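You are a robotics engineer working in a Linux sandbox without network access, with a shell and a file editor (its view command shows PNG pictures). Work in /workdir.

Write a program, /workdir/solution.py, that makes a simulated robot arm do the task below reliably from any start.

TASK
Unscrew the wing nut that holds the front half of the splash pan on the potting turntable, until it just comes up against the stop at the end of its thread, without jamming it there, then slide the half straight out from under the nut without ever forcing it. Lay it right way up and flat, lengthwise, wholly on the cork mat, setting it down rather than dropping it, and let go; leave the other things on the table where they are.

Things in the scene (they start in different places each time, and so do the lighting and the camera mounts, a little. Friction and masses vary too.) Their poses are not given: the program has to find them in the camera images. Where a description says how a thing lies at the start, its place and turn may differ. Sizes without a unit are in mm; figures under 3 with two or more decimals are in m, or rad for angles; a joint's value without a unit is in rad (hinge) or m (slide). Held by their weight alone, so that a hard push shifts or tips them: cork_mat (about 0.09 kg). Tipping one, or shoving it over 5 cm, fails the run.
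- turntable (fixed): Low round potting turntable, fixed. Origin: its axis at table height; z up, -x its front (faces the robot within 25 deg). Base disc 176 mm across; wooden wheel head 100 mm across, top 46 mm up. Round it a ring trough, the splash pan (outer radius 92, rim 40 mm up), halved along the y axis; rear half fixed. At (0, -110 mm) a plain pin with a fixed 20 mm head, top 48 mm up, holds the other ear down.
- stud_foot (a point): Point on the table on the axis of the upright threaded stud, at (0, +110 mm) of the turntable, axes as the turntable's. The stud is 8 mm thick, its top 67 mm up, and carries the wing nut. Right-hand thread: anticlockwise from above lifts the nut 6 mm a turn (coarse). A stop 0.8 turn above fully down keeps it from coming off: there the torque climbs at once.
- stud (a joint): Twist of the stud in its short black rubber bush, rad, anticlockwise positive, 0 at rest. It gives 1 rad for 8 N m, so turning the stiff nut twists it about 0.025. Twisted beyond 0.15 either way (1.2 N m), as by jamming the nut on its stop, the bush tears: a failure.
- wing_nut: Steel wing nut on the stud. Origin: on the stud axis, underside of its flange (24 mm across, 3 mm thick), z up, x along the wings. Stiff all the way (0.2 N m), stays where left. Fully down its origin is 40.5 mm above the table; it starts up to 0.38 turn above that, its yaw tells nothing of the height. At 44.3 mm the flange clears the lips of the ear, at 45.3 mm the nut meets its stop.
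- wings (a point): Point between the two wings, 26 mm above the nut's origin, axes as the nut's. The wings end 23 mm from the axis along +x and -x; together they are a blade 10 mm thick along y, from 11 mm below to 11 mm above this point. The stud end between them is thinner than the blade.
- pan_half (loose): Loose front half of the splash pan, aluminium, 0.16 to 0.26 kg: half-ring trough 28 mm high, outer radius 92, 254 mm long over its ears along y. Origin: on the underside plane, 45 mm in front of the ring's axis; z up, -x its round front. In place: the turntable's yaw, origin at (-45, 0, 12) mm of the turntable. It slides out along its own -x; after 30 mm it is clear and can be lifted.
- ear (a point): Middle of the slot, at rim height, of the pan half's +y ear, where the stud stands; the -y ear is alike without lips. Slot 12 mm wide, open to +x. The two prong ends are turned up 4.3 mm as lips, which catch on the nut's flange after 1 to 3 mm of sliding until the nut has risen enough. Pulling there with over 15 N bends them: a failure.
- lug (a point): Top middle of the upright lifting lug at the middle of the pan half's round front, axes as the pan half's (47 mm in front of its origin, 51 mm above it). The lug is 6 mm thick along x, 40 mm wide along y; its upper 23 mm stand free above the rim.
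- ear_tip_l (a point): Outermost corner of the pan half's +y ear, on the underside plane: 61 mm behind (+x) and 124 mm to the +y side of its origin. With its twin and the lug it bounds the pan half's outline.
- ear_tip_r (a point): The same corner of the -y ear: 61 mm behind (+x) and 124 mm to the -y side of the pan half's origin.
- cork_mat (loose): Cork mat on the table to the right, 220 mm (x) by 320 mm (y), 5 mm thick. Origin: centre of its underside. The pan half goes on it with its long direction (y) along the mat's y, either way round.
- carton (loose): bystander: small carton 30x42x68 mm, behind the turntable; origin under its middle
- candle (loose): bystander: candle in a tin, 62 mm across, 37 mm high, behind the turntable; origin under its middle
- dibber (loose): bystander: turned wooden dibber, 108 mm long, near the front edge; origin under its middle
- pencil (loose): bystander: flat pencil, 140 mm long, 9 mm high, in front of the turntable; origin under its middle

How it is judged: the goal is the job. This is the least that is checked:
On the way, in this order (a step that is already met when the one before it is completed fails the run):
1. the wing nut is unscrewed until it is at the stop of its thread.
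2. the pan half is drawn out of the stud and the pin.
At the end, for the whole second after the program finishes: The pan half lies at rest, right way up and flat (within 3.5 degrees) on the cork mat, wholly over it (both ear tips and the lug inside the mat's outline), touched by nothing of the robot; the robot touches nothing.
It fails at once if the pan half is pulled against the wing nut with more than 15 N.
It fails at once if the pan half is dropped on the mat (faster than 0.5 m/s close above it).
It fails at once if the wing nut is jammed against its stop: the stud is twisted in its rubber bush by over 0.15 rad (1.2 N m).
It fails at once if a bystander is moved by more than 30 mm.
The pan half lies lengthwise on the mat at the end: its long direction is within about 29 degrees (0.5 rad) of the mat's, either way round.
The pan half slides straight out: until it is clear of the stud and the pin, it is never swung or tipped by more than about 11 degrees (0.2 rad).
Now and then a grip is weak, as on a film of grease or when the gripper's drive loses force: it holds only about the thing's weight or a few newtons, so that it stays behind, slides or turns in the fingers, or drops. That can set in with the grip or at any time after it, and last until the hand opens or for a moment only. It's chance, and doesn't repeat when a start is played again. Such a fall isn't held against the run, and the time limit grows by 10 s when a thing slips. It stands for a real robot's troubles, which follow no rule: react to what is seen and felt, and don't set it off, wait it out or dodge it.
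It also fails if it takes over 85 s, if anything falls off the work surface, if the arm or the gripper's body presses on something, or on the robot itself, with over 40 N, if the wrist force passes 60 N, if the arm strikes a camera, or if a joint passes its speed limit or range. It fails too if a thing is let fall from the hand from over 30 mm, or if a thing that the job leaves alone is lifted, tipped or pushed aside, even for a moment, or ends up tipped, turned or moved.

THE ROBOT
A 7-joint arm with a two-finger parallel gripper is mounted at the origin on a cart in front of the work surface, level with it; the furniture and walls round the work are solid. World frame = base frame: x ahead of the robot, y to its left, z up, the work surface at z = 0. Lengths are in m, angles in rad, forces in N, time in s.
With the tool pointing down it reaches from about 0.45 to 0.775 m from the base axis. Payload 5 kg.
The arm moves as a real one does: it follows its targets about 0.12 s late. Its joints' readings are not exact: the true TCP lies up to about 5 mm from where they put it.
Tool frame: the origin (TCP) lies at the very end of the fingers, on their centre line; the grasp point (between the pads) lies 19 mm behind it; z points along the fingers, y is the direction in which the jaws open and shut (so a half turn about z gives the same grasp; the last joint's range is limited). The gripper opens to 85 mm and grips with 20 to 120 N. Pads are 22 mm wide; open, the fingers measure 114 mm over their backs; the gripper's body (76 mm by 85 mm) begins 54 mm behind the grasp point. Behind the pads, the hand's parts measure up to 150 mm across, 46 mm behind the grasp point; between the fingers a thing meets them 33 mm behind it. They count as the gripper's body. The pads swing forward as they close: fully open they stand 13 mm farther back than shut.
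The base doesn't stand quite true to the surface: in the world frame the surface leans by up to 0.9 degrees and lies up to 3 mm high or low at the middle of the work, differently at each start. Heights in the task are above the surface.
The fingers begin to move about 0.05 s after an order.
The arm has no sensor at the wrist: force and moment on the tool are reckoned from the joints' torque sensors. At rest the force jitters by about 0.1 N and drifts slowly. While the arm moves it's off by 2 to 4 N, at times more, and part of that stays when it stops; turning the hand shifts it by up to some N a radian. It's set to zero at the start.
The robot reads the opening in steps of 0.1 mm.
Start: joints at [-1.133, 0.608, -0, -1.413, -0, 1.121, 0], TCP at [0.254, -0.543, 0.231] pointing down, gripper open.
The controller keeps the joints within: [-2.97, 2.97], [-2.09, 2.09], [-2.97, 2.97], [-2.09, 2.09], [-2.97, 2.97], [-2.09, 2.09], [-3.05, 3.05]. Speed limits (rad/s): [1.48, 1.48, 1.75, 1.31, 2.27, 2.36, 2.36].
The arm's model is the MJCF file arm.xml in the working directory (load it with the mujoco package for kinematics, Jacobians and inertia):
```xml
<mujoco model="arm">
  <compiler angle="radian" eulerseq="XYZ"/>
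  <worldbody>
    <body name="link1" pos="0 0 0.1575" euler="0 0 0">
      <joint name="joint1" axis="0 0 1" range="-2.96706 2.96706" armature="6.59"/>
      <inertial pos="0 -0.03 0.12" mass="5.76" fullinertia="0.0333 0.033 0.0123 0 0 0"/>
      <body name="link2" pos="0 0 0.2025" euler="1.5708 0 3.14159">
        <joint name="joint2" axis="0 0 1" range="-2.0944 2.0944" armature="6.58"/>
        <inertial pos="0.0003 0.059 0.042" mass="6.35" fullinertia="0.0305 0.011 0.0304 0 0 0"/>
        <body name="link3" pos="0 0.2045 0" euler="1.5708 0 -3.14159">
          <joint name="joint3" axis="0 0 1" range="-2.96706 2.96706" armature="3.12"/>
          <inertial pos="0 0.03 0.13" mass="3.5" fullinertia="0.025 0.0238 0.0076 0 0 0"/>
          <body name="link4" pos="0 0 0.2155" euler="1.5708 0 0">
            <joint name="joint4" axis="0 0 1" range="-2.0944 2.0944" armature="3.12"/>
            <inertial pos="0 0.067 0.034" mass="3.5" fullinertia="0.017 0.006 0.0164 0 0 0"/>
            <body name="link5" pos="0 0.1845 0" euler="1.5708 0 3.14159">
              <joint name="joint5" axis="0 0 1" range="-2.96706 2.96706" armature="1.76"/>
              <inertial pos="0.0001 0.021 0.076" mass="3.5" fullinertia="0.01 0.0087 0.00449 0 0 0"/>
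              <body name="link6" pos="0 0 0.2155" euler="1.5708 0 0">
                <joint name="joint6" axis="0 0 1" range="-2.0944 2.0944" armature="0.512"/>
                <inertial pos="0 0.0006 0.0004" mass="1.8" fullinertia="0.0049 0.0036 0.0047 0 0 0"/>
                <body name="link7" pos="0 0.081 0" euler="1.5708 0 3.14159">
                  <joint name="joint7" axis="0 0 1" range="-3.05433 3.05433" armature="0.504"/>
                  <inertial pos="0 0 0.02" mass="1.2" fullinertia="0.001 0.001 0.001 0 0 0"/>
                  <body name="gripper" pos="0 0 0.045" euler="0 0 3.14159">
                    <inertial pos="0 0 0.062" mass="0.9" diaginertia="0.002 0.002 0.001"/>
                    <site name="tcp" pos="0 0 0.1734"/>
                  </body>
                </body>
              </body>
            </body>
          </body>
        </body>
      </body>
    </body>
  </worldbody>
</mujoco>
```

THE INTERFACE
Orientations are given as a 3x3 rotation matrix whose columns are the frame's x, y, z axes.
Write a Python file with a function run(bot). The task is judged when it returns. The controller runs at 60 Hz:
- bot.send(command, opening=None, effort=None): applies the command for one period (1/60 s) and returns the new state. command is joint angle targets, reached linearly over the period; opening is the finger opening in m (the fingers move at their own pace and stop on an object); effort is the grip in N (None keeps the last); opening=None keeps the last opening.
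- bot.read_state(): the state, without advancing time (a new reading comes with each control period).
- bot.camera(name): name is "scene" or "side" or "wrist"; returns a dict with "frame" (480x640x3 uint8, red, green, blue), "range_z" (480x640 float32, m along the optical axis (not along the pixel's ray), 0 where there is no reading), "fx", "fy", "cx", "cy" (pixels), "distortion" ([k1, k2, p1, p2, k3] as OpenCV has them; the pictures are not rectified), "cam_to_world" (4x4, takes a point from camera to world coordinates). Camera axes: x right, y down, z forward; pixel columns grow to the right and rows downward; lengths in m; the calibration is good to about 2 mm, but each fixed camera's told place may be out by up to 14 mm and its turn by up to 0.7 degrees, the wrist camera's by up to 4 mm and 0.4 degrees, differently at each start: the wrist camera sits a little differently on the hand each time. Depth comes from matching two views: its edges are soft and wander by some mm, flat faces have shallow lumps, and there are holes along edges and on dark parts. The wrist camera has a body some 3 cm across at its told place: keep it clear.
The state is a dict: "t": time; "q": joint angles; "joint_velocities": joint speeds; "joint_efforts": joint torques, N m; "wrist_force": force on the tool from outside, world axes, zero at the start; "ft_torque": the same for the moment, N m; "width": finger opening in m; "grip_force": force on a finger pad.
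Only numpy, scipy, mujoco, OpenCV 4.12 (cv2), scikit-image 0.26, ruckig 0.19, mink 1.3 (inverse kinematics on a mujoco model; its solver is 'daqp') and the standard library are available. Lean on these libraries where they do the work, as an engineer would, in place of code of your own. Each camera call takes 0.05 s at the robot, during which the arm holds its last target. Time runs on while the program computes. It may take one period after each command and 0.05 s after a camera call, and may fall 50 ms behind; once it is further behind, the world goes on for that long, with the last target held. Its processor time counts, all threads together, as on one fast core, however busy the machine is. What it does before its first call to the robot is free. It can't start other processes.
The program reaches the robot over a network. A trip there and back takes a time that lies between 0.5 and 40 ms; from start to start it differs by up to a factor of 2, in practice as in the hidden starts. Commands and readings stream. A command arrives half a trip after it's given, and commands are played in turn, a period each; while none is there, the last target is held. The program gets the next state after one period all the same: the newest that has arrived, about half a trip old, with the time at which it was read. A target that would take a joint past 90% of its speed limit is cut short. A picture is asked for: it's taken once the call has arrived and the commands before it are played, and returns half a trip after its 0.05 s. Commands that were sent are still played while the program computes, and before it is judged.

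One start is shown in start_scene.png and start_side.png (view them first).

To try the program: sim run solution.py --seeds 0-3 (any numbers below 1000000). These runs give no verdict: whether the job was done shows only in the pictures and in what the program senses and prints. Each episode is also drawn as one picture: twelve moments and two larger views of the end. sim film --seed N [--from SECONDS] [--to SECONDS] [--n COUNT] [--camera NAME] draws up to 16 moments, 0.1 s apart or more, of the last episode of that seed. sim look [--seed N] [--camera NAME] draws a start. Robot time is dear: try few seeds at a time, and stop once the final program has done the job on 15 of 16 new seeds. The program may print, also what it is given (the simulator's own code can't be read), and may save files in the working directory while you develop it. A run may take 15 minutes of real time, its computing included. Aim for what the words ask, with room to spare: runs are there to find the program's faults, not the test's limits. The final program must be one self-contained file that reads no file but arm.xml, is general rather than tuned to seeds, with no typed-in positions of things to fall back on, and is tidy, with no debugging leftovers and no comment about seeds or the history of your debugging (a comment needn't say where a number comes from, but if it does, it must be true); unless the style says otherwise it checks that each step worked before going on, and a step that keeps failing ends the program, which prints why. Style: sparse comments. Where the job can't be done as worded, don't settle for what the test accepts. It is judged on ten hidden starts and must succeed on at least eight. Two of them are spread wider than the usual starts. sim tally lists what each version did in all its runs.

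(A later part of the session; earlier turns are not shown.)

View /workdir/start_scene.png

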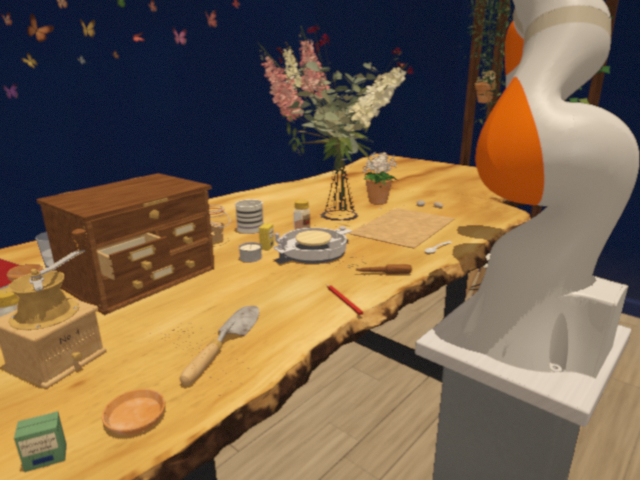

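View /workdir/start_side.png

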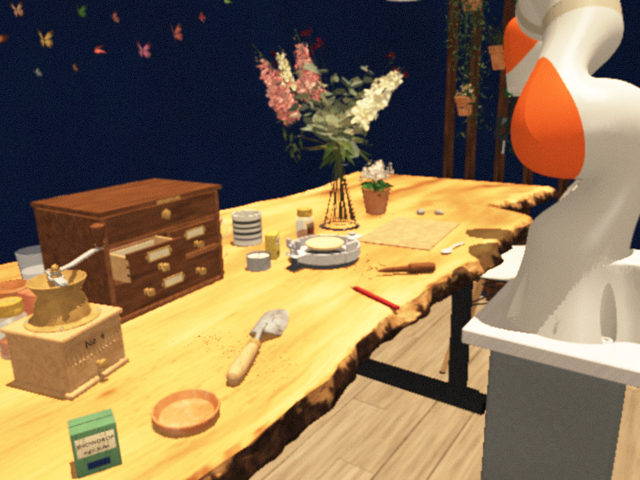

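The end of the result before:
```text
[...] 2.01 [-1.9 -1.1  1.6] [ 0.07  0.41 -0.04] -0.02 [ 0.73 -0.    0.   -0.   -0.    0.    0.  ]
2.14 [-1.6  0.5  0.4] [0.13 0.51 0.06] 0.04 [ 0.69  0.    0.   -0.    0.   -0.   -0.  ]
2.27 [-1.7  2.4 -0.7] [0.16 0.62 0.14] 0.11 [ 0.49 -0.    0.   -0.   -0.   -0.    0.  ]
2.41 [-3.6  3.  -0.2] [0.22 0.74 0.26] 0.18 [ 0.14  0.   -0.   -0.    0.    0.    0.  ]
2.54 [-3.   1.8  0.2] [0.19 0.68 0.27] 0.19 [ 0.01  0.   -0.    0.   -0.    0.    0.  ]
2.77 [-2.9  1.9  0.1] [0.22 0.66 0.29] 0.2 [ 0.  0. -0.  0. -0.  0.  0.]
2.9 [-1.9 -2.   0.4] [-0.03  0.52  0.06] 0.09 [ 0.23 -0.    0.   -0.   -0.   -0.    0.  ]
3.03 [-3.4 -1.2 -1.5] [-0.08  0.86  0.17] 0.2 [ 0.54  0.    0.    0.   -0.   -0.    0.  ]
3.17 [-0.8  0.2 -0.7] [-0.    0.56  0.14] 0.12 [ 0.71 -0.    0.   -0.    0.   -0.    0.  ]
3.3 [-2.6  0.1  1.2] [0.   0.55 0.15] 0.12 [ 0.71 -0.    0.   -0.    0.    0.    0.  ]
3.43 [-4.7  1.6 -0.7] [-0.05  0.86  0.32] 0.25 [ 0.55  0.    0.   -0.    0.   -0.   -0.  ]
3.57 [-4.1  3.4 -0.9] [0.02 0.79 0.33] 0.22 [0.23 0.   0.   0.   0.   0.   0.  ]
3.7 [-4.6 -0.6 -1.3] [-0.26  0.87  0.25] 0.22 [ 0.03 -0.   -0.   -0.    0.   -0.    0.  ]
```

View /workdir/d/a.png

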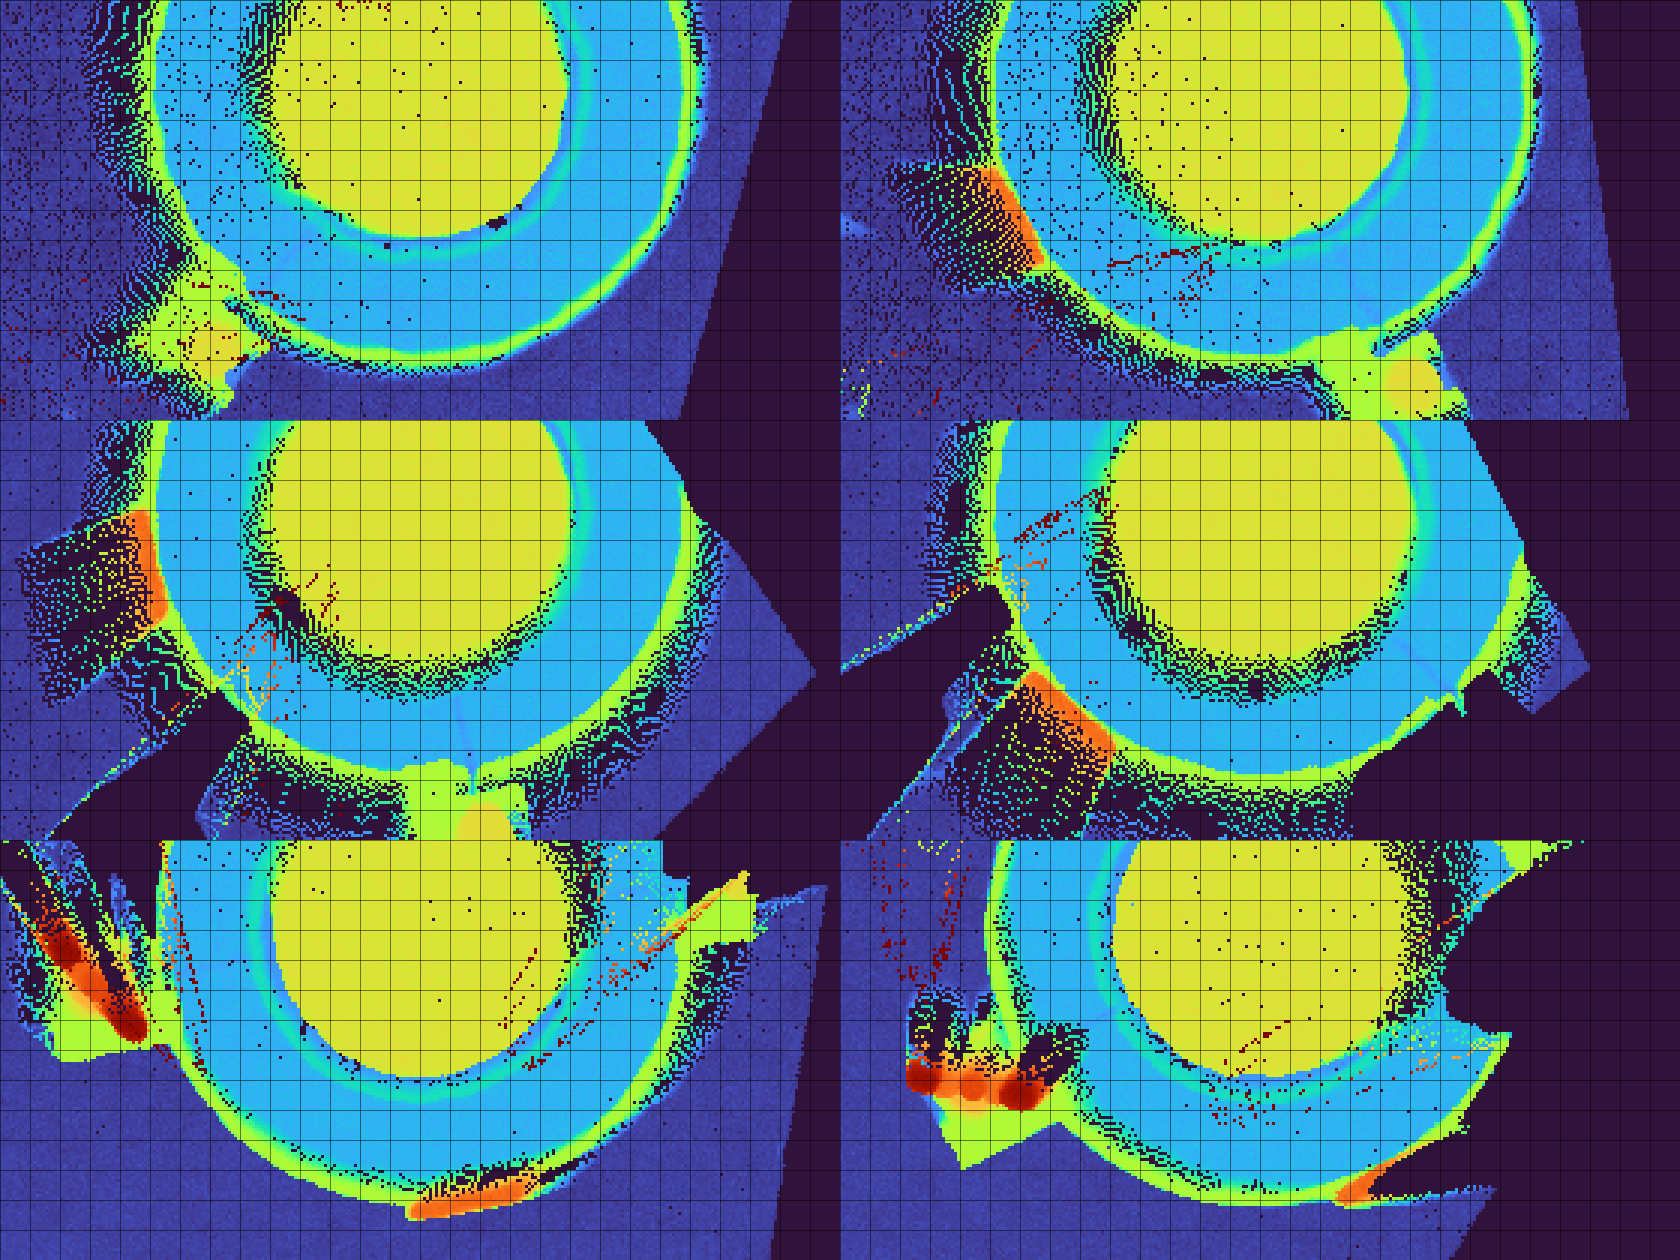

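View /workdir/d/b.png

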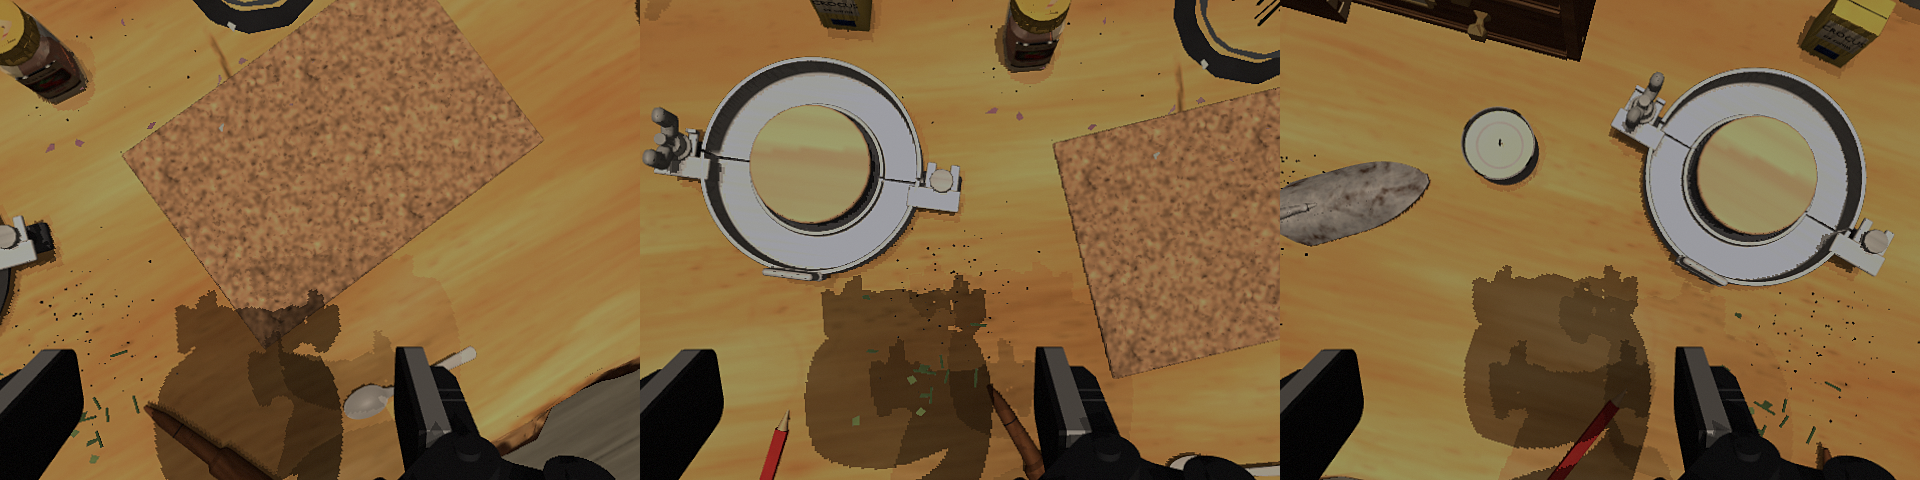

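```bash
cd /workdir; cat > solution.py <<'E'
"""Unscrew the wing nut, slide the splash pan's front half out and lay it on the cork mat."""
from collections import deque
from dataclasses import dataclass

import cv2
import mink
import mujoco
import numpy as np
import ruckig
from scipy.spatial import cKDTree
from scipy.spatial.transform import Rotation

DT = 1 / 60
UP = np.array([0.0, 0.0, 1.0])
JOINT_SPEED = np.array([1.48, 1.48, 1.75, 1.31, 2.27, 2.36, 2.36])
JOINT_RANGE = np.array([2.97, 2.09, 2.97, 2.09, 2.97, 2.09, 3.05]) - 0.01
WRIST_RANGE = 2.98
OPEN = 0.085

STUD_OFFSET = 0.110
WHEEL_TOP = 0.046
PAN_SEAT = 0.012
RISE_PER_RAD = 0.006 / (2 * np.pi)
FREE_TURN = 0.42 * 2 * np.pi
FULL_TURN = 0.8 * 2 * np.pi
BLADE = 0.010
LUG = 0.006
MAT_SIZE = np.array([0.220, 0.320])
MAT_TOP = 0.005

# The pan's frame here has its origin on the ring's axis, on the underside plane.
LUG_TOP = np.array([-0.092, 0.0, 0.051])
PAN_OUTLINE = np.array([[-0.095, 0, 0], [0.016, 0.127, 0], [0.016, -0.127, 0]])
PAN_MIDDLE = np.array([-0.040, 0.0, 0.0])

CELL = 0.002
MAP_CORNER = np.array([0.25, -0.85])
MAP_SHAPE = (350, 750)


class Failure(Exception):
    pass


# ---------------------------------------------------------------- geometry

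def unit(v):
    return v / np.linalg.norm(v)


def wrap(angle, period=2 * np.pi):
    return (angle + period / 2) % period - period / 2


def azimuth(v):
    return np.arctan2(v[1], v[0])


def heading(yaw):
    return np.array([np.cos(yaw), np.sin(yaw), 0.0])


def upright(yaw, up=UP):
    y = unit(np.cross(up, heading(yaw)))
    return np.column_stack([np.cross(y, up), y, up])


def downward(yaw, up=UP):
    return upright(yaw, up) * [1, -1, -1]


def pose(rotation, position):
    T = np.eye(4)
    T[:3, :3], T[:3, 3] = rotation, position
    return T


def apply(T, points):
    return points @ T[:3, :3].T + T[:3, 3]


def inverse(T):
    return pose(T[:3, :3].T, -T[:3, :3].T @ T[:3, 3])


def shifted(T, offset):
    return pose(T[:3, :3], T[:3, 3] + offset)


def blend(A, B, s):
    turn = Rotation.from_matrix(B[:3, :3] @ A[:3, :3].T).as_rotvec()
    return pose(Rotation.from_rotvec(s * turn).as_matrix() @ A[:3, :3], (1 - s) * A[:3, 3] + s * B[:3, 3])


def angle_between(a, b):
    return np.arccos(np.clip(a @ b, -1, 1))


def planar_distance(points, centre):
    return np.linalg.norm(points[..., :2] - centre[:2], axis=-1)


# ---------------------------------------------------------------- arm

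def profile(start, goal, speed, acceleration):
    """Yield a jerk-limited rest-to-rest motion, one sample per control period."""
    n = len(start)
    request, trajectory = ruckig.InputParameter(n), ruckig.Trajectory(n)
    request.current_position, request.target_position = list(start), list(goal)
    request.max_velocity, request.max_acceleration = list(speed), list(acceleration)
    request.max_jerk = [10 * a for a in acceleration]
    request.synchronization = ruckig.Synchronization.Phase
    ruckig.Ruckig(n).calculate(request, trajectory)
    for t in np.arange(DT, trajectory.duration + DT, DT):
        yield np.array(trajectory.at_time(min(t, trajectory.duration))[0])


class Arm:
    def __init__(self, bot):
        self.bot = bot
        model = mujoco.MjModel.from_xml_path("arm.xml")
        self.kinematics = mink.Configuration(model)
        self.tool_task = mink.FrameTask("tcp", "site", position_cost=1.0, orientation_cost=0.3)
        self.elbow_task = mink.PostureTask(model, cost=[0, 0, 1.0, 0, 0, 0, 0])
        self.state = bot.read_state()
        self.target = np.array(self.state["q"])
        self.recent = deque([self.state], maxlen=60)

    def tool(self, q=None):
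        self.kinematics.update(self.target if q is None else q)
        return self.kinematics.get_transform_frame_to_world("tcp", "site").as_matrix()

    def solve(self, T, seed):
        """Joint angles near seed for tool pose T, keeping the seed's elbow swing; None if out of reach."""
        self.kinematics.update(seed)
        self.tool_task.set_target(mink.SE3.from_matrix(T))
        self.elbow_task.set_target(seed)
        for _ in range(40):
            step = mink.solve_ik(self.kinematics, [self.tool_task, self.elbow_task], 1.0, "daqp", 1e-6, limits=[])
            self.kinematics.integrate_inplace(step / max(1.0, 3 * np.abs(step).max()), 1.0)
            if np.abs(step).max() < 1e-4:
                q = self.kinematics.q.copy()
                return q if np.all(np.abs(q[:6]) < JOINT_RANGE[:6]) else None
        return None

    def reach(self, T, swing=0.0):
        bearing = azimuth(T[:3, 3])
        seed = np.array([bearing - 0.6 * swing, 0.7, swing, -1.5, -0.6 * swing, 0.9, 0.0])
        seed[6] = wrap(bearing - azimuth(T[:3, 0]))
        q = self.solve(T, seed)
        if q is not None:
            q[6] = wrap(q[6])
        return q

    def send(self, q=None, opening=None, effort=None):
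        if q is not None:
            self.target = np.array(q)
        self.state = self.bot.send(self.target, opening, effort)
        self.recent.append(self.state)

    def mean(self, key, count):
        return np.mean([s[key] for s in list(self.recent)[-count:]], axis=0)

    def hold(self, seconds):
        for _ in range(round(seconds / DT)):
            self.send()

    def settle(self):
        for _ in range(60):
            self.send()
            if np.abs(self.state["q"] - self.target).max() < 4e-4:
                return

    def move(self, q, pace=0.75):
        if q is None or np.any(np.abs(q) > JOINT_RANGE):
            raise Failure("a pose that the job needs is out of reach")
        for sample in profile(self.target, q, pace * JOINT_SPEED, 2.5 * JOINT_SPEED):
            self.send(sample)

    def line(self, goal, speed, stop=None, acceleration=0.8):
        """Move the tool straight to goal. Returns False, and stays put, if stop() comes true."""
        start = self.tool()
        turn = Rotation.from_matrix(goal[:3, :3] @ start[:3, :3].T).magnitude()
        length = max(np.linalg.norm(goal[:3, 3] - start[:3, 3]), 0.2 * turn, 1e-5)
        for (s,) in profile([0.0], [length], [speed], [acceleration]):
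            q = self.solve(blend(start, goal, s / length), self.target)
            if q is None or abs(q[6]) > JOINT_RANGE[6]:
                raise Failure("a straight move leaves the arm's reach")
            self.send(q)
            if stop is not None and stop():
                self.send(self.state["q"])
                return False
        return True

    def pushed(self, limit, direction=None):
        """A test for the tool force having changed by over limit from what it is now."""
        bias = self.mean("wrist_force", 4)

        def test():
            change = self.mean("wrist_force", 2) - bias
            return (np.linalg.norm(change) if direction is None else change @ direction) > limit
        return test

    def fingers(self, opening, effort=None):
        self.send(opening=opening, effort=effort)
        self.hold(0.15)
        for _ in range(90):
            self.send()
            if abs(self.state["width"] - self.recent[-6]["width"]) < 1.5e-4:
                break
        return self.state["width"]


# ---------------------------------------------------------------- vision

@dataclass
class View:
    points: np.ndarray
    origin: np.ndarray
    up: np.ndarray
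    tool: np.ndarray

    @property
    def heights(self):
        return (self.points - self.origin) @ self.up

    @property
    def levelled(self):
        return np.column_stack([self.points[:, :2], self.heights])

    def at(self, xy, height):
        p = np.array([xy[0], xy[1], 0.0])
        return p + UP * (height - (p - self.origin) @ self.up) / self.up[2]


def cloud(picture, stride):
    """Points in the camera's frame, without the fingers and the smear behind depth edges."""
    z = picture["range_z"]
    smooth = cv2.medianBlur(z, 3)
    fingers = cv2.dilate(((smooth > 0) & (smooth < 0.165)).astype(np.uint8), np.ones((21, 21), np.uint8))
    spread = cv2.morphologyEx(smooth, cv2.MORPH_GRADIENT, np.ones((3, 3), np.uint8))
    good = (z > 0) & (fingers == 0) & (spread < 0.025 * z) & (np.abs(z - smooth) < 0.01 * z)
    v, u = np.nonzero(good[::stride, ::stride])
    v, u = v * stride, u * stride
    K = np.array([[picture["fx"], 0, picture["cx"]], [0, picture["fy"], picture["cy"]], [0, 0, 1]])
    rays = cv2.undistortPoints(np.column_stack([u, v]).astype(np.float32)[:, None], K, picture["distortion"])
    return np.column_stack([rays[:, 0], np.ones(len(u))]) * smooth[v, u, None]


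def fit_table(points):
    """The lowest large plane near z = 0, as a point on it and its normal."""
    low = points[np.abs(points[:, 2]) < 0.025]
    if len(low) < 500:
        raise Failure("the table is not in view")
    rng = np.random.default_rng(0)
    low = low[rng.integers(len(low), size=2500)]
    A = np.column_stack([low[:, :2], np.ones(len(low))])
    triples = rng.integers(len(low), size=(300, 3))
    planes = (np.linalg.pinv(A[triples]) @ low[triples, 2:])[..., 0]
    error = low[:, 2] - planes @ A.T
    score = (np.abs(error) < 0.001).sum(1) - 3 * (error < -0.002).sum(1)
    plane = planes[np.argmax(score)]
    for _ in range(3):
        inliers = np.abs(low[:, 2] - A @ plane) < 0.0015
        plane = np.linalg.lstsq(A[inliers], low[inliers, 2], rcond=None)[0]
    return plane[2] * UP, unit(np.array([-plane[0], -plane[1], 1.0]))


def height_map(levelled):
    cells = np.round((levelled[:, :2] - MAP_CORNER) / CELL).astype(int)
    inside = np.all((cells >= 0) & (cells < MAP_SHAPE), axis=1)
    heights = np.full(MAP_SHAPE, -1.0, np.float32)
    np.maximum.at(heights, tuple(cells[inside].T), levelled[inside, 2].astype(np.float32))
    return np.where(heights > -1, heights, cv2.dilate(heights, np.ones((3, 3), np.uint8)))


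def cell_positions(mask):
    return np.argwhere(mask) * CELL + MAP_CORNER


def best_match(layers):
    """Position and score at which masks agree best with their centred templates."""
    score = sum(cv2.filter2D(mask.astype(np.float32), -1, template.astype(np.float32),
                             borderType=cv2.BORDER_CONSTANT) for mask, template in layers)
    return np.array(np.unravel_index(np.argmax(score), score.shape)) * CELL + MAP_CORNER, score.max()


def find_turntable(levelled):
    """Axis and stud positions on the table, or None."""
    heights = height_map(levelled)
    r = np.hypot(*np.mgrid[-50:51, -50:51]) * CELL
    wheel, trough = r < 0.050, (r > 0.060) & (r < 0.086)
    centre, score = best_match([(np.abs(heights - WHEEL_TOP) < 0.003, wheel / wheel.sum()),
                                (np.abs(heights - 0.016) < 0.004, 0.5 * trough / trough.sum())])
    wings = cell_positions((heights > 0.071) & (heights < 0.087))
    wings = wings[(np.abs(planar_distance(wings, centre) - STUD_OFFSET) < 0.028)
                  & ((wings - centre) @ heading(azimuth(centre) + np.pi / 2)[:2] > 0.05)]
    if score < 1.0 or len(wings) < 8:
        return None
    middle = np.median(wings, axis=0)
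    wings = wings[planar_distance(wings, middle) < 0.05]
    return centre, (wings.min(0) + wings.max(0)) / 2


def find_mat(levelled):
    """Centre and yaw of the mat, and whether all of it was seen."""
    heights = height_map(levelled)
    mask = (np.abs(heights - MAT_TOP) < 0.0025).astype(np.uint8)
    mask = cv2.morphologyEx(mask, cv2.MORPH_CLOSE, np.ones((3, 3), np.uint8))
    mask = cv2.morphologyEx(mask, cv2.MORPH_OPEN, cv2.getStructuringElement(cv2.MORPH_ELLIPSE, (13, 13)))
    count, labels, stats, _ = cv2.connectedComponentsWithStats(mask)
    if count < 2:
        raise Failure("the cork mat is not in view")
    cells = cell_positions(labels == 1 + np.argmax(stats[1:, cv2.CC_STAT_AREA]))
    centre, size, degrees = cv2.minAreaRect((1000 * cells).astype(np.float32))
    yaw = np.radians(degrees) + (np.pi / 2 if size[0] > size[1] else 0)
    return np.array(centre) / 1000, yaw, np.abs(np.sort(size) / 1000 - MAT_SIZE).max() < 0.016


def find_wings(view, near):
    """Top middle of the nut's wings and their yaw, or None."""
    heights = view.heights
    mask = (planar_distance(view.points, near) < 0.038) & (heights > 0.068) & (heights < 0.090)
    if mask.sum() < 60:
        return None
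    top = np.percentile(heights[mask], 95)
    points = view.points[mask & (heights > top - 0.005), :2]
    axis = np.linalg.svd(points - points.mean(0), full_matrices=False)[2][0]
    along = points @ axis
    side = along > (along.min() + along.max()) / 2
    a, b = points[side].mean(0), points[~side].mean(0)
    if not 0.022 < np.linalg.norm(a - b) < 0.044:
        return None
    return view.at((a + b) / 2, top), azimuth(a - b)


def pan_surface():
    """Points and normals of the faces of the pan half that can be seen from above."""
    def span(a, b):
        return np.linspace(a, b, max(1, round(abs(b - a) / 0.0015) + 1))

    def grid(*ranges):
        return np.stack(np.meshgrid(*[span(*r) for r in ranges]), -1).reshape(-1, 3)

    faces = []
    for radii, levels, outward in [((0.088, 0.092), (0.028, 0.028), 0), ((0.058, 0.087), (0.004, 0.004), 0),
                                   ((0.054, 0.057), (0.011, 0.011), 0), ((0.088, 0.088), (0.005, 0.027), -1),
                                   ((0.092, 0.092), (0.005, 0.027), 1)]:
        r, arc, z = grid(radii, (0.002, np.pi * radii[1] - 0.002), levels).T
        radial = np.column_stack([-np.sin(arc / radii[1]), np.cos(arc / radii[1]), 0 * r])
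        faces.append((radial * r[:, None] + z[:, None] * UP, outward * radial if outward else UP))
    for s in (1, -1):
        faces.append((grid((-0.022, -0.006), (s * 0.088, s * 0.127), (0.028, 0.028)), UP))
        for y in ((0.096, 0.104), (0.116, 0.124)):
            faces.append((grid((-0.006, 0.016), (s * y[0], s * y[1]), (0.028, 0.028)), UP))
        faces.append((grid((-0.092 + s * 0.003,) * 2, (-0.02, 0.02), (0.029, 0.050)), [s, 0, 0]))
    faces.append((grid((-0.094, -0.090), (-0.02, 0.02), (0.051, 0.051)), UP))
    return (np.vstack([p for p, _ in faces]), np.vstack([np.broadcast_to(n, p.shape) for p, n in faces]))


class PanFinder:
    def __init__(self):
        self.points, self.normals = pan_surface()
        self.tree = cKDTree(self.points)
        tops = self.points[(self.normals[:, 2] > 0) & (self.points[:, 2] > 0.02)]
        self.rim, self.lug = tops[tops[:, 2] < 0.04], tops[tops[:, 2] > 0.04]
        self.floor = self.points[self.points[:, 2] < 0.0045]

    def refine(self, T, points):
        """Point-to-plane ICP. Returns the pose and the share of the rim that was seen there."""
        for radius in [0.016] * 4 + [0.008] * 4 + [0.004] * 4 + [0.0025] * 4:
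            local = apply(inverse(T), points)
            distance, index = self.tree.query(local, distance_upper_bound=radius)
            found = np.isfinite(distance)
            if found.sum() < 50:
                return T, 0.0
            p, nearest, n = local[found], self.points[index[found]], self.normals[index[found]]
            # Points beyond the edge of a face pull towards that edge.
            gap = p - nearest
            beyond = np.linalg.norm(np.cross(gap, n), axis=1) > 0.0012
            n = np.where(beyond[:, None], gap / np.maximum(distance[found, None], 1e-9), n)
            A = np.column_stack([np.cross(p, n), n])
            x = np.linalg.lstsq(A, (gap * n).sum(1), rcond=None)[0]
            T = T @ pose(Rotation.from_rotvec(x[:3]).as_matrix(), x[3:])
        seen = cKDTree(apply(inverse(T), points))
        rim, lug = [np.isfinite(seen.query(p, distance_upper_bound=0.004)[0]).mean() for p in (self.rim, self.lug)]
        return T, 0.75 * rim + 0.25 * lug

    def guesses(self, view):
        heights = height_map(view.levelled)
        raised = (heights > 0.02) & (heights < 0.1)
        matches = []
        for yaw in np.arange(-np.pi, np.pi, np.pi / 15):
            template = np.zeros((141, 141), np.float32)
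            for part, weight in ((self.floor, -0.3), (self.rim, 1.0), (self.lug, 2.0)):
                template[tuple((np.round(part @ upright(yaw).T / CELL)[:, :2].astype(int) + 70).T)] = weight
            xy, score = best_match([(raised, template)])
            matches.append((-score, yaw, xy))
        for _, yaw, xy in sorted(matches, key=lambda m: m[0])[:4]:
            rim = apply(pose(upright(yaw), [*xy, 0]), self.rim)
            cells = np.clip(np.round((rim[:, :2] - MAP_CORNER) / CELL).astype(int), 0, np.array(MAP_SHAPE) - 1)
            level = np.percentile(heights[tuple(cells.T)], 70) - 0.028
            yield pose(upright(yaw, view.up), view.at(xy, max(level, 0.0)))

    def find(self, view, expected):
        """The pan's pose and how well it fits; searches the whole view if it isn't where expected."""
        points = view.points[(view.heights > 0.0075) & (view.heights < 0.14)]
        points = points[np.unique(np.round(points / 0.0025) @ [1e6, 1e3, 1], return_index=True)[1]]
        if len(points) < 50:
            return expected, 0.0
        best = self.refine(expected, points)
        if best[1] < 0.8:
            for guess in self.guesses(view):
                best = max(best, self.refine(guess, points), key=lambda fit: fit[1])
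                if best[1] > 0.8:
                    break
        return best


# ---------------------------------------------------------------- the job

class Job:
    def __init__(self, bot):
        self.finder = PanFinder()
        self.bot = bot
        self.arm = Arm(bot)
        self.camera = inverse(self.arm.tool()) @ bot.camera("wrist")["cam_to_world"]
        self.camera_fix = np.eye(4)

    def look(self, stride=2):
        self.arm.settle()
        picture = self.bot.camera("wrist")
        tool = self.arm.tool(self.arm.state["q"])
        points = apply(tool @ self.camera_fix @ inverse(tool) @ picture["cam_to_world"], cloud(picture, stride))
        return View(points, *fit_table(points), tool)

    def look_at(self, xy, height):
        """Look from the robot's side of xy, which keeps the hand away from tall things behind it."""
        bearing, distance = azimuth(xy), np.linalg.norm(xy[:2])
        eye = heading(bearing) * np.clip(distance - 0.05, 0.50, 0.56) + height * UP
        axis = unit(heading(bearing) * (distance - 0.02) - eye)
        right = heading(bearing - np.pi / 2)
        camera = pose(np.column_stack([right, np.cross(axis, right), axis]), eye)
        self.arm.send(opening=OPEN)
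        self.arm.move(self.arm.reach(camera @ inverse(self.camera)))
        return self.look()

    def survey(self):
        self.surroundings = np.vstack([apply(p["cam_to_world"], cloud(p, 2))
                                       for p in map(self.bot.camera, ("scene", "side"))])
        seen = np.vstack([self.look_at(0.62 * heading(bearing), 0.49).levelled for bearing in (-0.6, -0.15, 0.3)])
        turntable = find_turntable(seen)
        if turntable is None:
            seen = np.vstack([seen, self.look_at(0.62 * heading(0.65), 0.49).levelled])
            turntable = find_turntable(seen)
        if turntable is None:
            raise Failure("the turntable and its nut were not found")
        for _ in range(3):
            self.mat_centre, self.mat_yaw, whole = find_mat(seen)
            if whole:
                break
            seen = np.vstack([seen, self.look_at(self.mat_centre, 0.55).levelled])
        else:
            raise Failure("the cork mat's outline was not found")
        self.axis, self.stud = turntable
        self.yaw = azimuth(self.stud - self.axis) - np.pi / 2

        heights = height_map(seen)
        tall = np.column_stack([cell_positions(heights > 0.008), heights[heights > 0.008]])
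        self.surroundings = np.vstack([self.surroundings, tall])
        local = apply(inverse(pose(upright(self.yaw), [*self.axis, 0])), tall)
        radius = np.linalg.norm(local[:, :2], axis=1)
        self.obstacles = tall[~((local[:, 0] < -0.025) & (radius > 0.055) & (radius < 0.11))]

    # ---- the nut

    def plan_sweep(self):
        """Elbow swing and range of the last joint in which the wrist camera has room to circle the nut."""
        near = self.surroundings[(planar_distance(self.surroundings, self.stud) < 0.2) & (self.surroundings[:, 2] > 0.1)]
        tree = cKDTree(near)
        angles = np.linspace(-WRIST_RANGE, WRIST_RANGE, 75)
        options = []
        for swing in (0.0, 0.4, -0.4, 0.8, -0.8, 1.1, -1.1):
            q = self.arm.reach(pose(downward(azimuth(self.stud)), [*self.stud, 0.065]), swing)
            if q is not None:
                eyes = np.array([(self.arm.tool(np.r_[q[:6], a]) @ self.camera)[:3, 3] for a in angles])
                options.append((swing, tree.query(eyes, k=[3])[0][:, 0]))
        for room in np.arange(0.055, 0.015, -0.005):
            for swing, clearance in options:
                edges = np.flatnonzero(np.diff(np.r_[0, clearance > room, 0])).reshape(-1, 2)
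                for first, last in edges:
                    if angles[last - 1] - angles[first] > np.pi + 0.1:
                        return swing, angles[first], angles[last - 1]
        raise Failure("there is no room to turn the hand over the nut")

    def measure_nut(self, swing, low, high):
        """Two views half a turn of the hand apart cancel the camera's mounting error, and reveal it."""
        q = self.arm.reach(pose(downward(azimuth(self.stud)), [*self.stud, 0.17]), swing)
        if q is None:
            raise Failure("the nut is out of reach")
        views = []
        for angle in (high - np.pi, high):
            self.arm.move(np.r_[q[:6], angle], pace=0.85)
            view = self.look(stride=1)
            views.append((view, find_wings(view, self.stud)))
            if views[-1][1] is None:
                raise Failure("the nut's wings were not found")
        (first, (top_a, yaw_a)), (second, (top_b, yaw_b)) = views
        top, self.up = (top_a + top_b) / 2, unit(first.up + second.up)
        turn = Rotation.from_rotvec(np.cross(second.up, self.up)).as_matrix()
        self.camera_fix = inverse(second.tool) @ pose(turn, top - turn @ top_b) @ second.tool
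        height = np.mean([(t - v.origin) @ v.up for v, (t, _) in views])
        self.turntable = pose(upright(self.yaw, self.up), top - height * self.up)
        self.turntable[:3, 3] -= STUD_OFFSET * self.turntable[:3, 1]
        print(f"nut: wing tops {1000 * height:.1f} mm up, views differ by {1000 * (top_a - top_b).round(4)} mm")
        return top, yaw_b + wrap(yaw_a - yaw_b, np.pi) / 2

    def stroke(self, low, turned):
        """Turn the gripped nut anticlockwise. Returns the angle turned and why the stroke ended."""
        arm = self.arm
        start, first, width = arm.tool(), arm.target[6], arm.state["width"]
        angle, speed, torques = 0.0, 0.0, []
        while True:
            left = first - low - angle
            wanted = 1.0 if turned + angle < FREE_TURN - 0.45 else 0.25
            speed += np.clip(min(wanted, 0.05 + np.sqrt(4 * max(left, 0))) - speed, -3 * DT, 3 * DT)
            angle = min(angle + speed * DT, first - low)
            spin = Rotation.from_rotvec(angle * self.up).as_matrix()
            arm.send(arm.solve(pose(spin @ start[:3, :3], start[:3, 3] + angle * RISE_PER_RAD * self.up), arm.target))
            actual = first - arm.state["q"][6]
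            torques.append(-arm.mean("ft_torque", 3) @ self.up)
            if arm.state["width"] > width + 0.004:
                return actual, "slip"
            if len(torques) > 50:
                usual = np.median(torques[-50:-20])
                if torques[-1] > usual + 0.3:
                    arm.send(np.r_[arm.target[:6], arm.state["q"][6] + 0.04])
                    arm.hold(0.3)
                    return actual, "stop"
            if first - low - actual < 0.005:
                return actual, "end"

    def unscrew(self):
        arm = self.arm
        swing, low, high = self.plan_sweep()
        print("sweep", swing, low, high)
        top, yaw = self.measure_nut(swing, low, high)
        turned = 0.0
        for _ in range(6):
            grasp = pose(downward(yaw, self.up), top - 0.016 * self.up)
            q = arm.reach(shifted(grasp, 0.03 * self.up), swing)
            q[6] = high - (high - q[6]) % np.pi
            arm.send(opening=0.032)
            arm.move(q, pace=0.85)
            arm.settle()
            if not arm.line(shifted(arm.tool(), -0.03 * self.up), 0.08, arm.pushed(20)):
                raise Failure("the fingers hit something on the way down to the nut")
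            arm.settle()
            width = arm.fingers(0.0, 50)
            angle, outcome = self.stroke(low, turned)
            print(f"t {arm.state['t']:.1f}: width {width} turned {angle:.2f} rad, {outcome}")
            turned += angle
            yaw += angle
            top = top + angle * RISE_PER_RAD * self.up
            arm.fingers(0.032)
            arm.line(shifted(arm.tool(), 0.03 * self.up), 0.15)
            if outcome == "stop":
                return
        raise Failure("the nut did not reach its stop")

    # ---- the pan half

    def without_turntable(self, view):
        x, y, z = apply(inverse(self.turntable), view.points).T
        radius = np.hypot(x, y)
        fixed = (((radius < 0.054) | ((x > -0.002) & (radius < 0.097))) & (z < 0.052)
                 | (radius < 0.092) & (z < 0.0145)
                 | (np.hypot(x, y - STUD_OFFSET) < 0.028) & (z > 0.043) & (z < 0.088)
                 | (np.hypot(x, y + STUD_OFFSET) < 0.014) & (z > 0.042) & (z < 0.052))
        return View(view.points[~fixed], view.origin, view.up, view.tool)

    def locate_pan(self, expected):
        for height in (0.36, 0.52):
            view = self.look_at(apply(expected, PAN_MIDDLE), height)
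            pan, fit = self.finder.find(self.without_turntable(view), expected)
            print(f"t {self.arm.state['t']:.1f}: pan fit {fit:.2f}", (inverse(expected) @ pan)[:3].round(4).tolist())
            if fit > 0.6:
                return pan, view
        raise Failure("the pan half was not found right way up")

    def on_mat(self, pan, view):
        corners = (apply(pan, PAN_OUTLINE)[:, :2] - self.mat_centre) @ upright(self.mat_yaw)[:2, :2]
        height = (apply(pan, PAN_MIDDLE) - view.origin) @ view.up
        return (np.all(np.abs(corners) < MAT_SIZE / 2 - 0.010) and abs(height - MAT_TOP) < 0.004
                and angle_between(pan[:3, 2], view.up) < 0.04
                and abs(wrap(azimuth(pan[:3, 0]) - self.mat_yaw, np.pi)) < 0.3)

    def grip_lug(self, pan):
        arm = self.arm
        up = pan[:3, 2]
        across = azimuth(pan[:3, 1])
        if abs(wrap(across - azimuth(pan[:3, 3]) - 0.3)) > 2.5:
            across += np.pi
        grasp = pose(downward(across, up), apply(pan, LUG_TOP) - 0.018 * up)
        arm.send(opening=0.030)
        arm.move(arm.reach(shifted(grasp, 0.06 * up)))
        arm.settle()
        if not arm.line(grasp, 0.1, arm.pushed(15)):
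            return False
        arm.settle()
        width = arm.fingers(0.0, 80)
        print("lug width", width)
        return abs(width - LUG) < 0.003

    def holding(self):
        return abs(self.arm.state["width"] - LUG) < 0.003

    def slide_out(self, pan):
        arm = self.arm
        back = pan[:3, 0]
        start = arm.tool()
        out = -apply(inverse(self.turntable), pan[:3, 3])[0]
        caught = arm.pushed(8, back)
        for distance, speed in ((0.005, 0.004), (0.046, 0.025)):
            if distance > out and not arm.line(shifted(start, (out - distance) * back), speed, caught):
                arm.line(shifted(arm.tool(), 0.001 * back), 0.02)
                print("caught")
                return False
        return self.holding()

    def carry_height(self, pan, goal):
        """Height of the pan's underside that clears everything on the straight way to goal."""
        highest = MAT_TOP
        for s in np.linspace(0, 1, 30):
            x, y, _ = apply(inverse(blend(pan, goal, s)), self.obstacles).T
            body = (np.hypot(x, y) < 0.107) & (x < 0.012)
            ears = (np.abs(y) < 0.14) & (np.abs(x + 0.003) < 0.031)
            highest = max(highest, self.obstacles[body, 2].max(initial=0), self.obstacles[ears, 2].max(initial=0) - 0.02)
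        return highest + 0.014

    def carry(self, in_hand, view):
        arm = self.arm
        pan = arm.tool() @ in_hand
        yaw = azimuth(self.mat_centre) + wrap(self.mat_yaw - azimuth(self.mat_centre), np.pi)
        goal = pose(upright(yaw, self.up), view.at(self.mat_centre, MAT_TOP))
        goal[:3, 3] -= goal[:3, :3] @ PAN_MIDDLE
        height = self.carry_height(pan, goal)
        print("carry height", height)
        lifted = pose(upright(azimuth(pan[:3, 0]), self.up), view.at(pan[:3, 3], height))
        bumped = arm.pushed(22)
        to_tool = inverse(in_hand)
        for target, speed in ((lifted, 0.1), (shifted(goal, (height - MAT_TOP) * self.up), 0.25),
                              (shifted(goal, 0.012 * self.up), 0.08)):
            if not arm.line(target @ to_tool, speed, lambda: bumped() or not self.holding()):
                print("lost", bumped(), arm.state["width"])
                return
        arm.hold(0.25)
        print("touch", not arm.line(shifted(goal, -0.008 * self.up) @ to_tool, 0.012, arm.pushed(6, self.up)),
              (arm.tool() @ in_hand)[:3, 3] - goal[:3, 3])
        arm.hold(0.1)

    def move_pan(self):
        arm = self.arm
        arm.line(shifted(arm.tool(), 0.06 * UP), 0.25)
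        expected = shifted(self.turntable, PAN_SEAT * self.up)
        for _ in range(5):
            pan, view = self.locate_pan(expected)
            if self.on_mat(pan, view):
                return
            local = inverse(self.turntable) @ pan
            seated = local[0, 3] > -0.04 and np.linalg.norm(local[:2, 3]) < 0.045 and local[2, 3] < 0.018
            if seated and angle_between(pan[:3, 2], view.up) < 0.03:
                pan = pose(upright(azimuth(pan[:3, 0]), self.up), pan[:3, 3])
            gripped = self.grip_lug(pan)
            in_hand = inverse(arm.tool()) @ pan
            if gripped and (not seated or self.slide_out(pan)):
                self.carry(in_hand, view)
            expected = arm.tool() @ in_hand
            arm.fingers(0.030)
            arm.line(shifted(arm.tool(), 0.06 * UP), 0.2)
        raise Failure("the pan half could not be laid on the mat")


def run(bot):
    job = Job(bot)
    try:
        job.survey()
        job.unscrew()
        job.move_pan()
        print(f"done after {job.arm.state['t']:.1f} s")
    except Failure as reason:
        print(f"gave up: {reason}")
E
cat > wrap_tail.py <<'E'

_run=run
class _Log:
    def __init__(s,b): s.b=b; s.log=[]; s.pics=[]
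    def read_state(s): return s.b.read_state()
    def send(s,c,opening=None,effort=None):
        r=s.b.send(c,opening,effort); s.log.append((r,np.array(c),opening)); return r
    def camera(s,n):
        r=s.b.camera(n); s.pics.append((n,s.log[-1][0] if s.log else None,r)); return r
def run(bot):
    import pickle,time,traceback
    L=_Log(bot)
    try: _run(L)
    except Exception: print(traceback.format_exc())
    f='d/r%d.pkl'%(int(time.time()*100)%10**7); print(f)
    pickle.dump((L.log,L.pics),open(f,'wb'))
E
cat > dev.sh <<'E'
cat ${2:-solution.py} wrap_tail.py > dev.py; sim run dev.py --seeds $1 | grep -v drawn
E
cat > off1.py <<'E'
import pickle,glob,time
from solution import *
for f in sorted(glob.glob('d/s*.pkl')):
    fx,o,log=pickle.load(open(f,'rb'));t=time.time()
    L=[]
    for s,c in o:
        p=apply(c['cam_to_world'],cloud(c,2));L.append(View(p,*fit_table(p),None).levelled)
    L=np.vstack(L);r=find_turntable(L)
    print(r,np.linalg.norm(r[0]-r[1]),find_mat(L),time.time()-t)
E
python off1.py; bash dev.sh 1
```

```text
(array([0.578, 0.036]), array([0.614, 0.138])) 0.10816653826391967 (array([ 0.53855389, -0.37643079]), np.float64(0.1243550004878402), np.True_) 0.1882307529449463
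(array([0.566, 0.006]), array([0.56 , 0.114])) 0.10816653826391973 (array([ 0.56363721, -0.3764425 ]), np.float64(3.075024412140227), np.True_) 0.22507166862487793
(array([0.576, 0.016]), array([0.612, 0.12 ])) 0.11005453193758089 (array([ 0.52741272, -0.41329126]), np.float64(0.1386397471665913), np.True_) 0.14438414573669434
(array([0.536, 0.19 ]), array([0.556, 0.299])) 0.11081967334368026 (array([ 0.4705365 , -0.25795419]), np.float64(3.0985157566416524), np.True_) 0.1701209545135498
(array([0.568, 0.178]), array([0.581, 0.286])) 0.10877959367454908 (array([ 0.50544464, -0.27948065]), np.float64(3.002952881456067), np.True_) 0.14676976203918457
(array([0.64 , 0.042]), array([0.665, 0.148])) 0.10890821823902913 (array([ 0.56286414, -0.34233679]), np.float64(0.1355277185971576), np.True_) 0.13913893699645996
(array([0.54, 0.19]), array([0.514, 0.296])) 0.10914210919713813 (array([ 0.52966931, -0.28623523]), np.float64(3.059808308094005), np.True_) 0.16878437995910645
(array([0.548, 0.088]), array([0.525, 0.196])) 0.11042191811411355 (array([ 0.51837738, -0.41196112]), np.float64(3.0791738834346796), np.True_) 0.13429903984069824
seed 1: ran (23.83 s, 0.39 s of it while the program computed)
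  peaks (forces smoothed over 0.04 s; joint_speed as a share of its limit): {'wrist_N': 6.19, 'joint_speed': 0.85}
  printed:
    sweep 0.0 -2.98 2.98
    nut: wing tops 78.8 mm up, views differ by [-3.6  3.8 -0.3] mm
    t 20.9: width 0.007809 turned 4.29 rad, stop
    gave up: a pose that the job needs is out of reach
    d/r1744952.pkl
1 run
```

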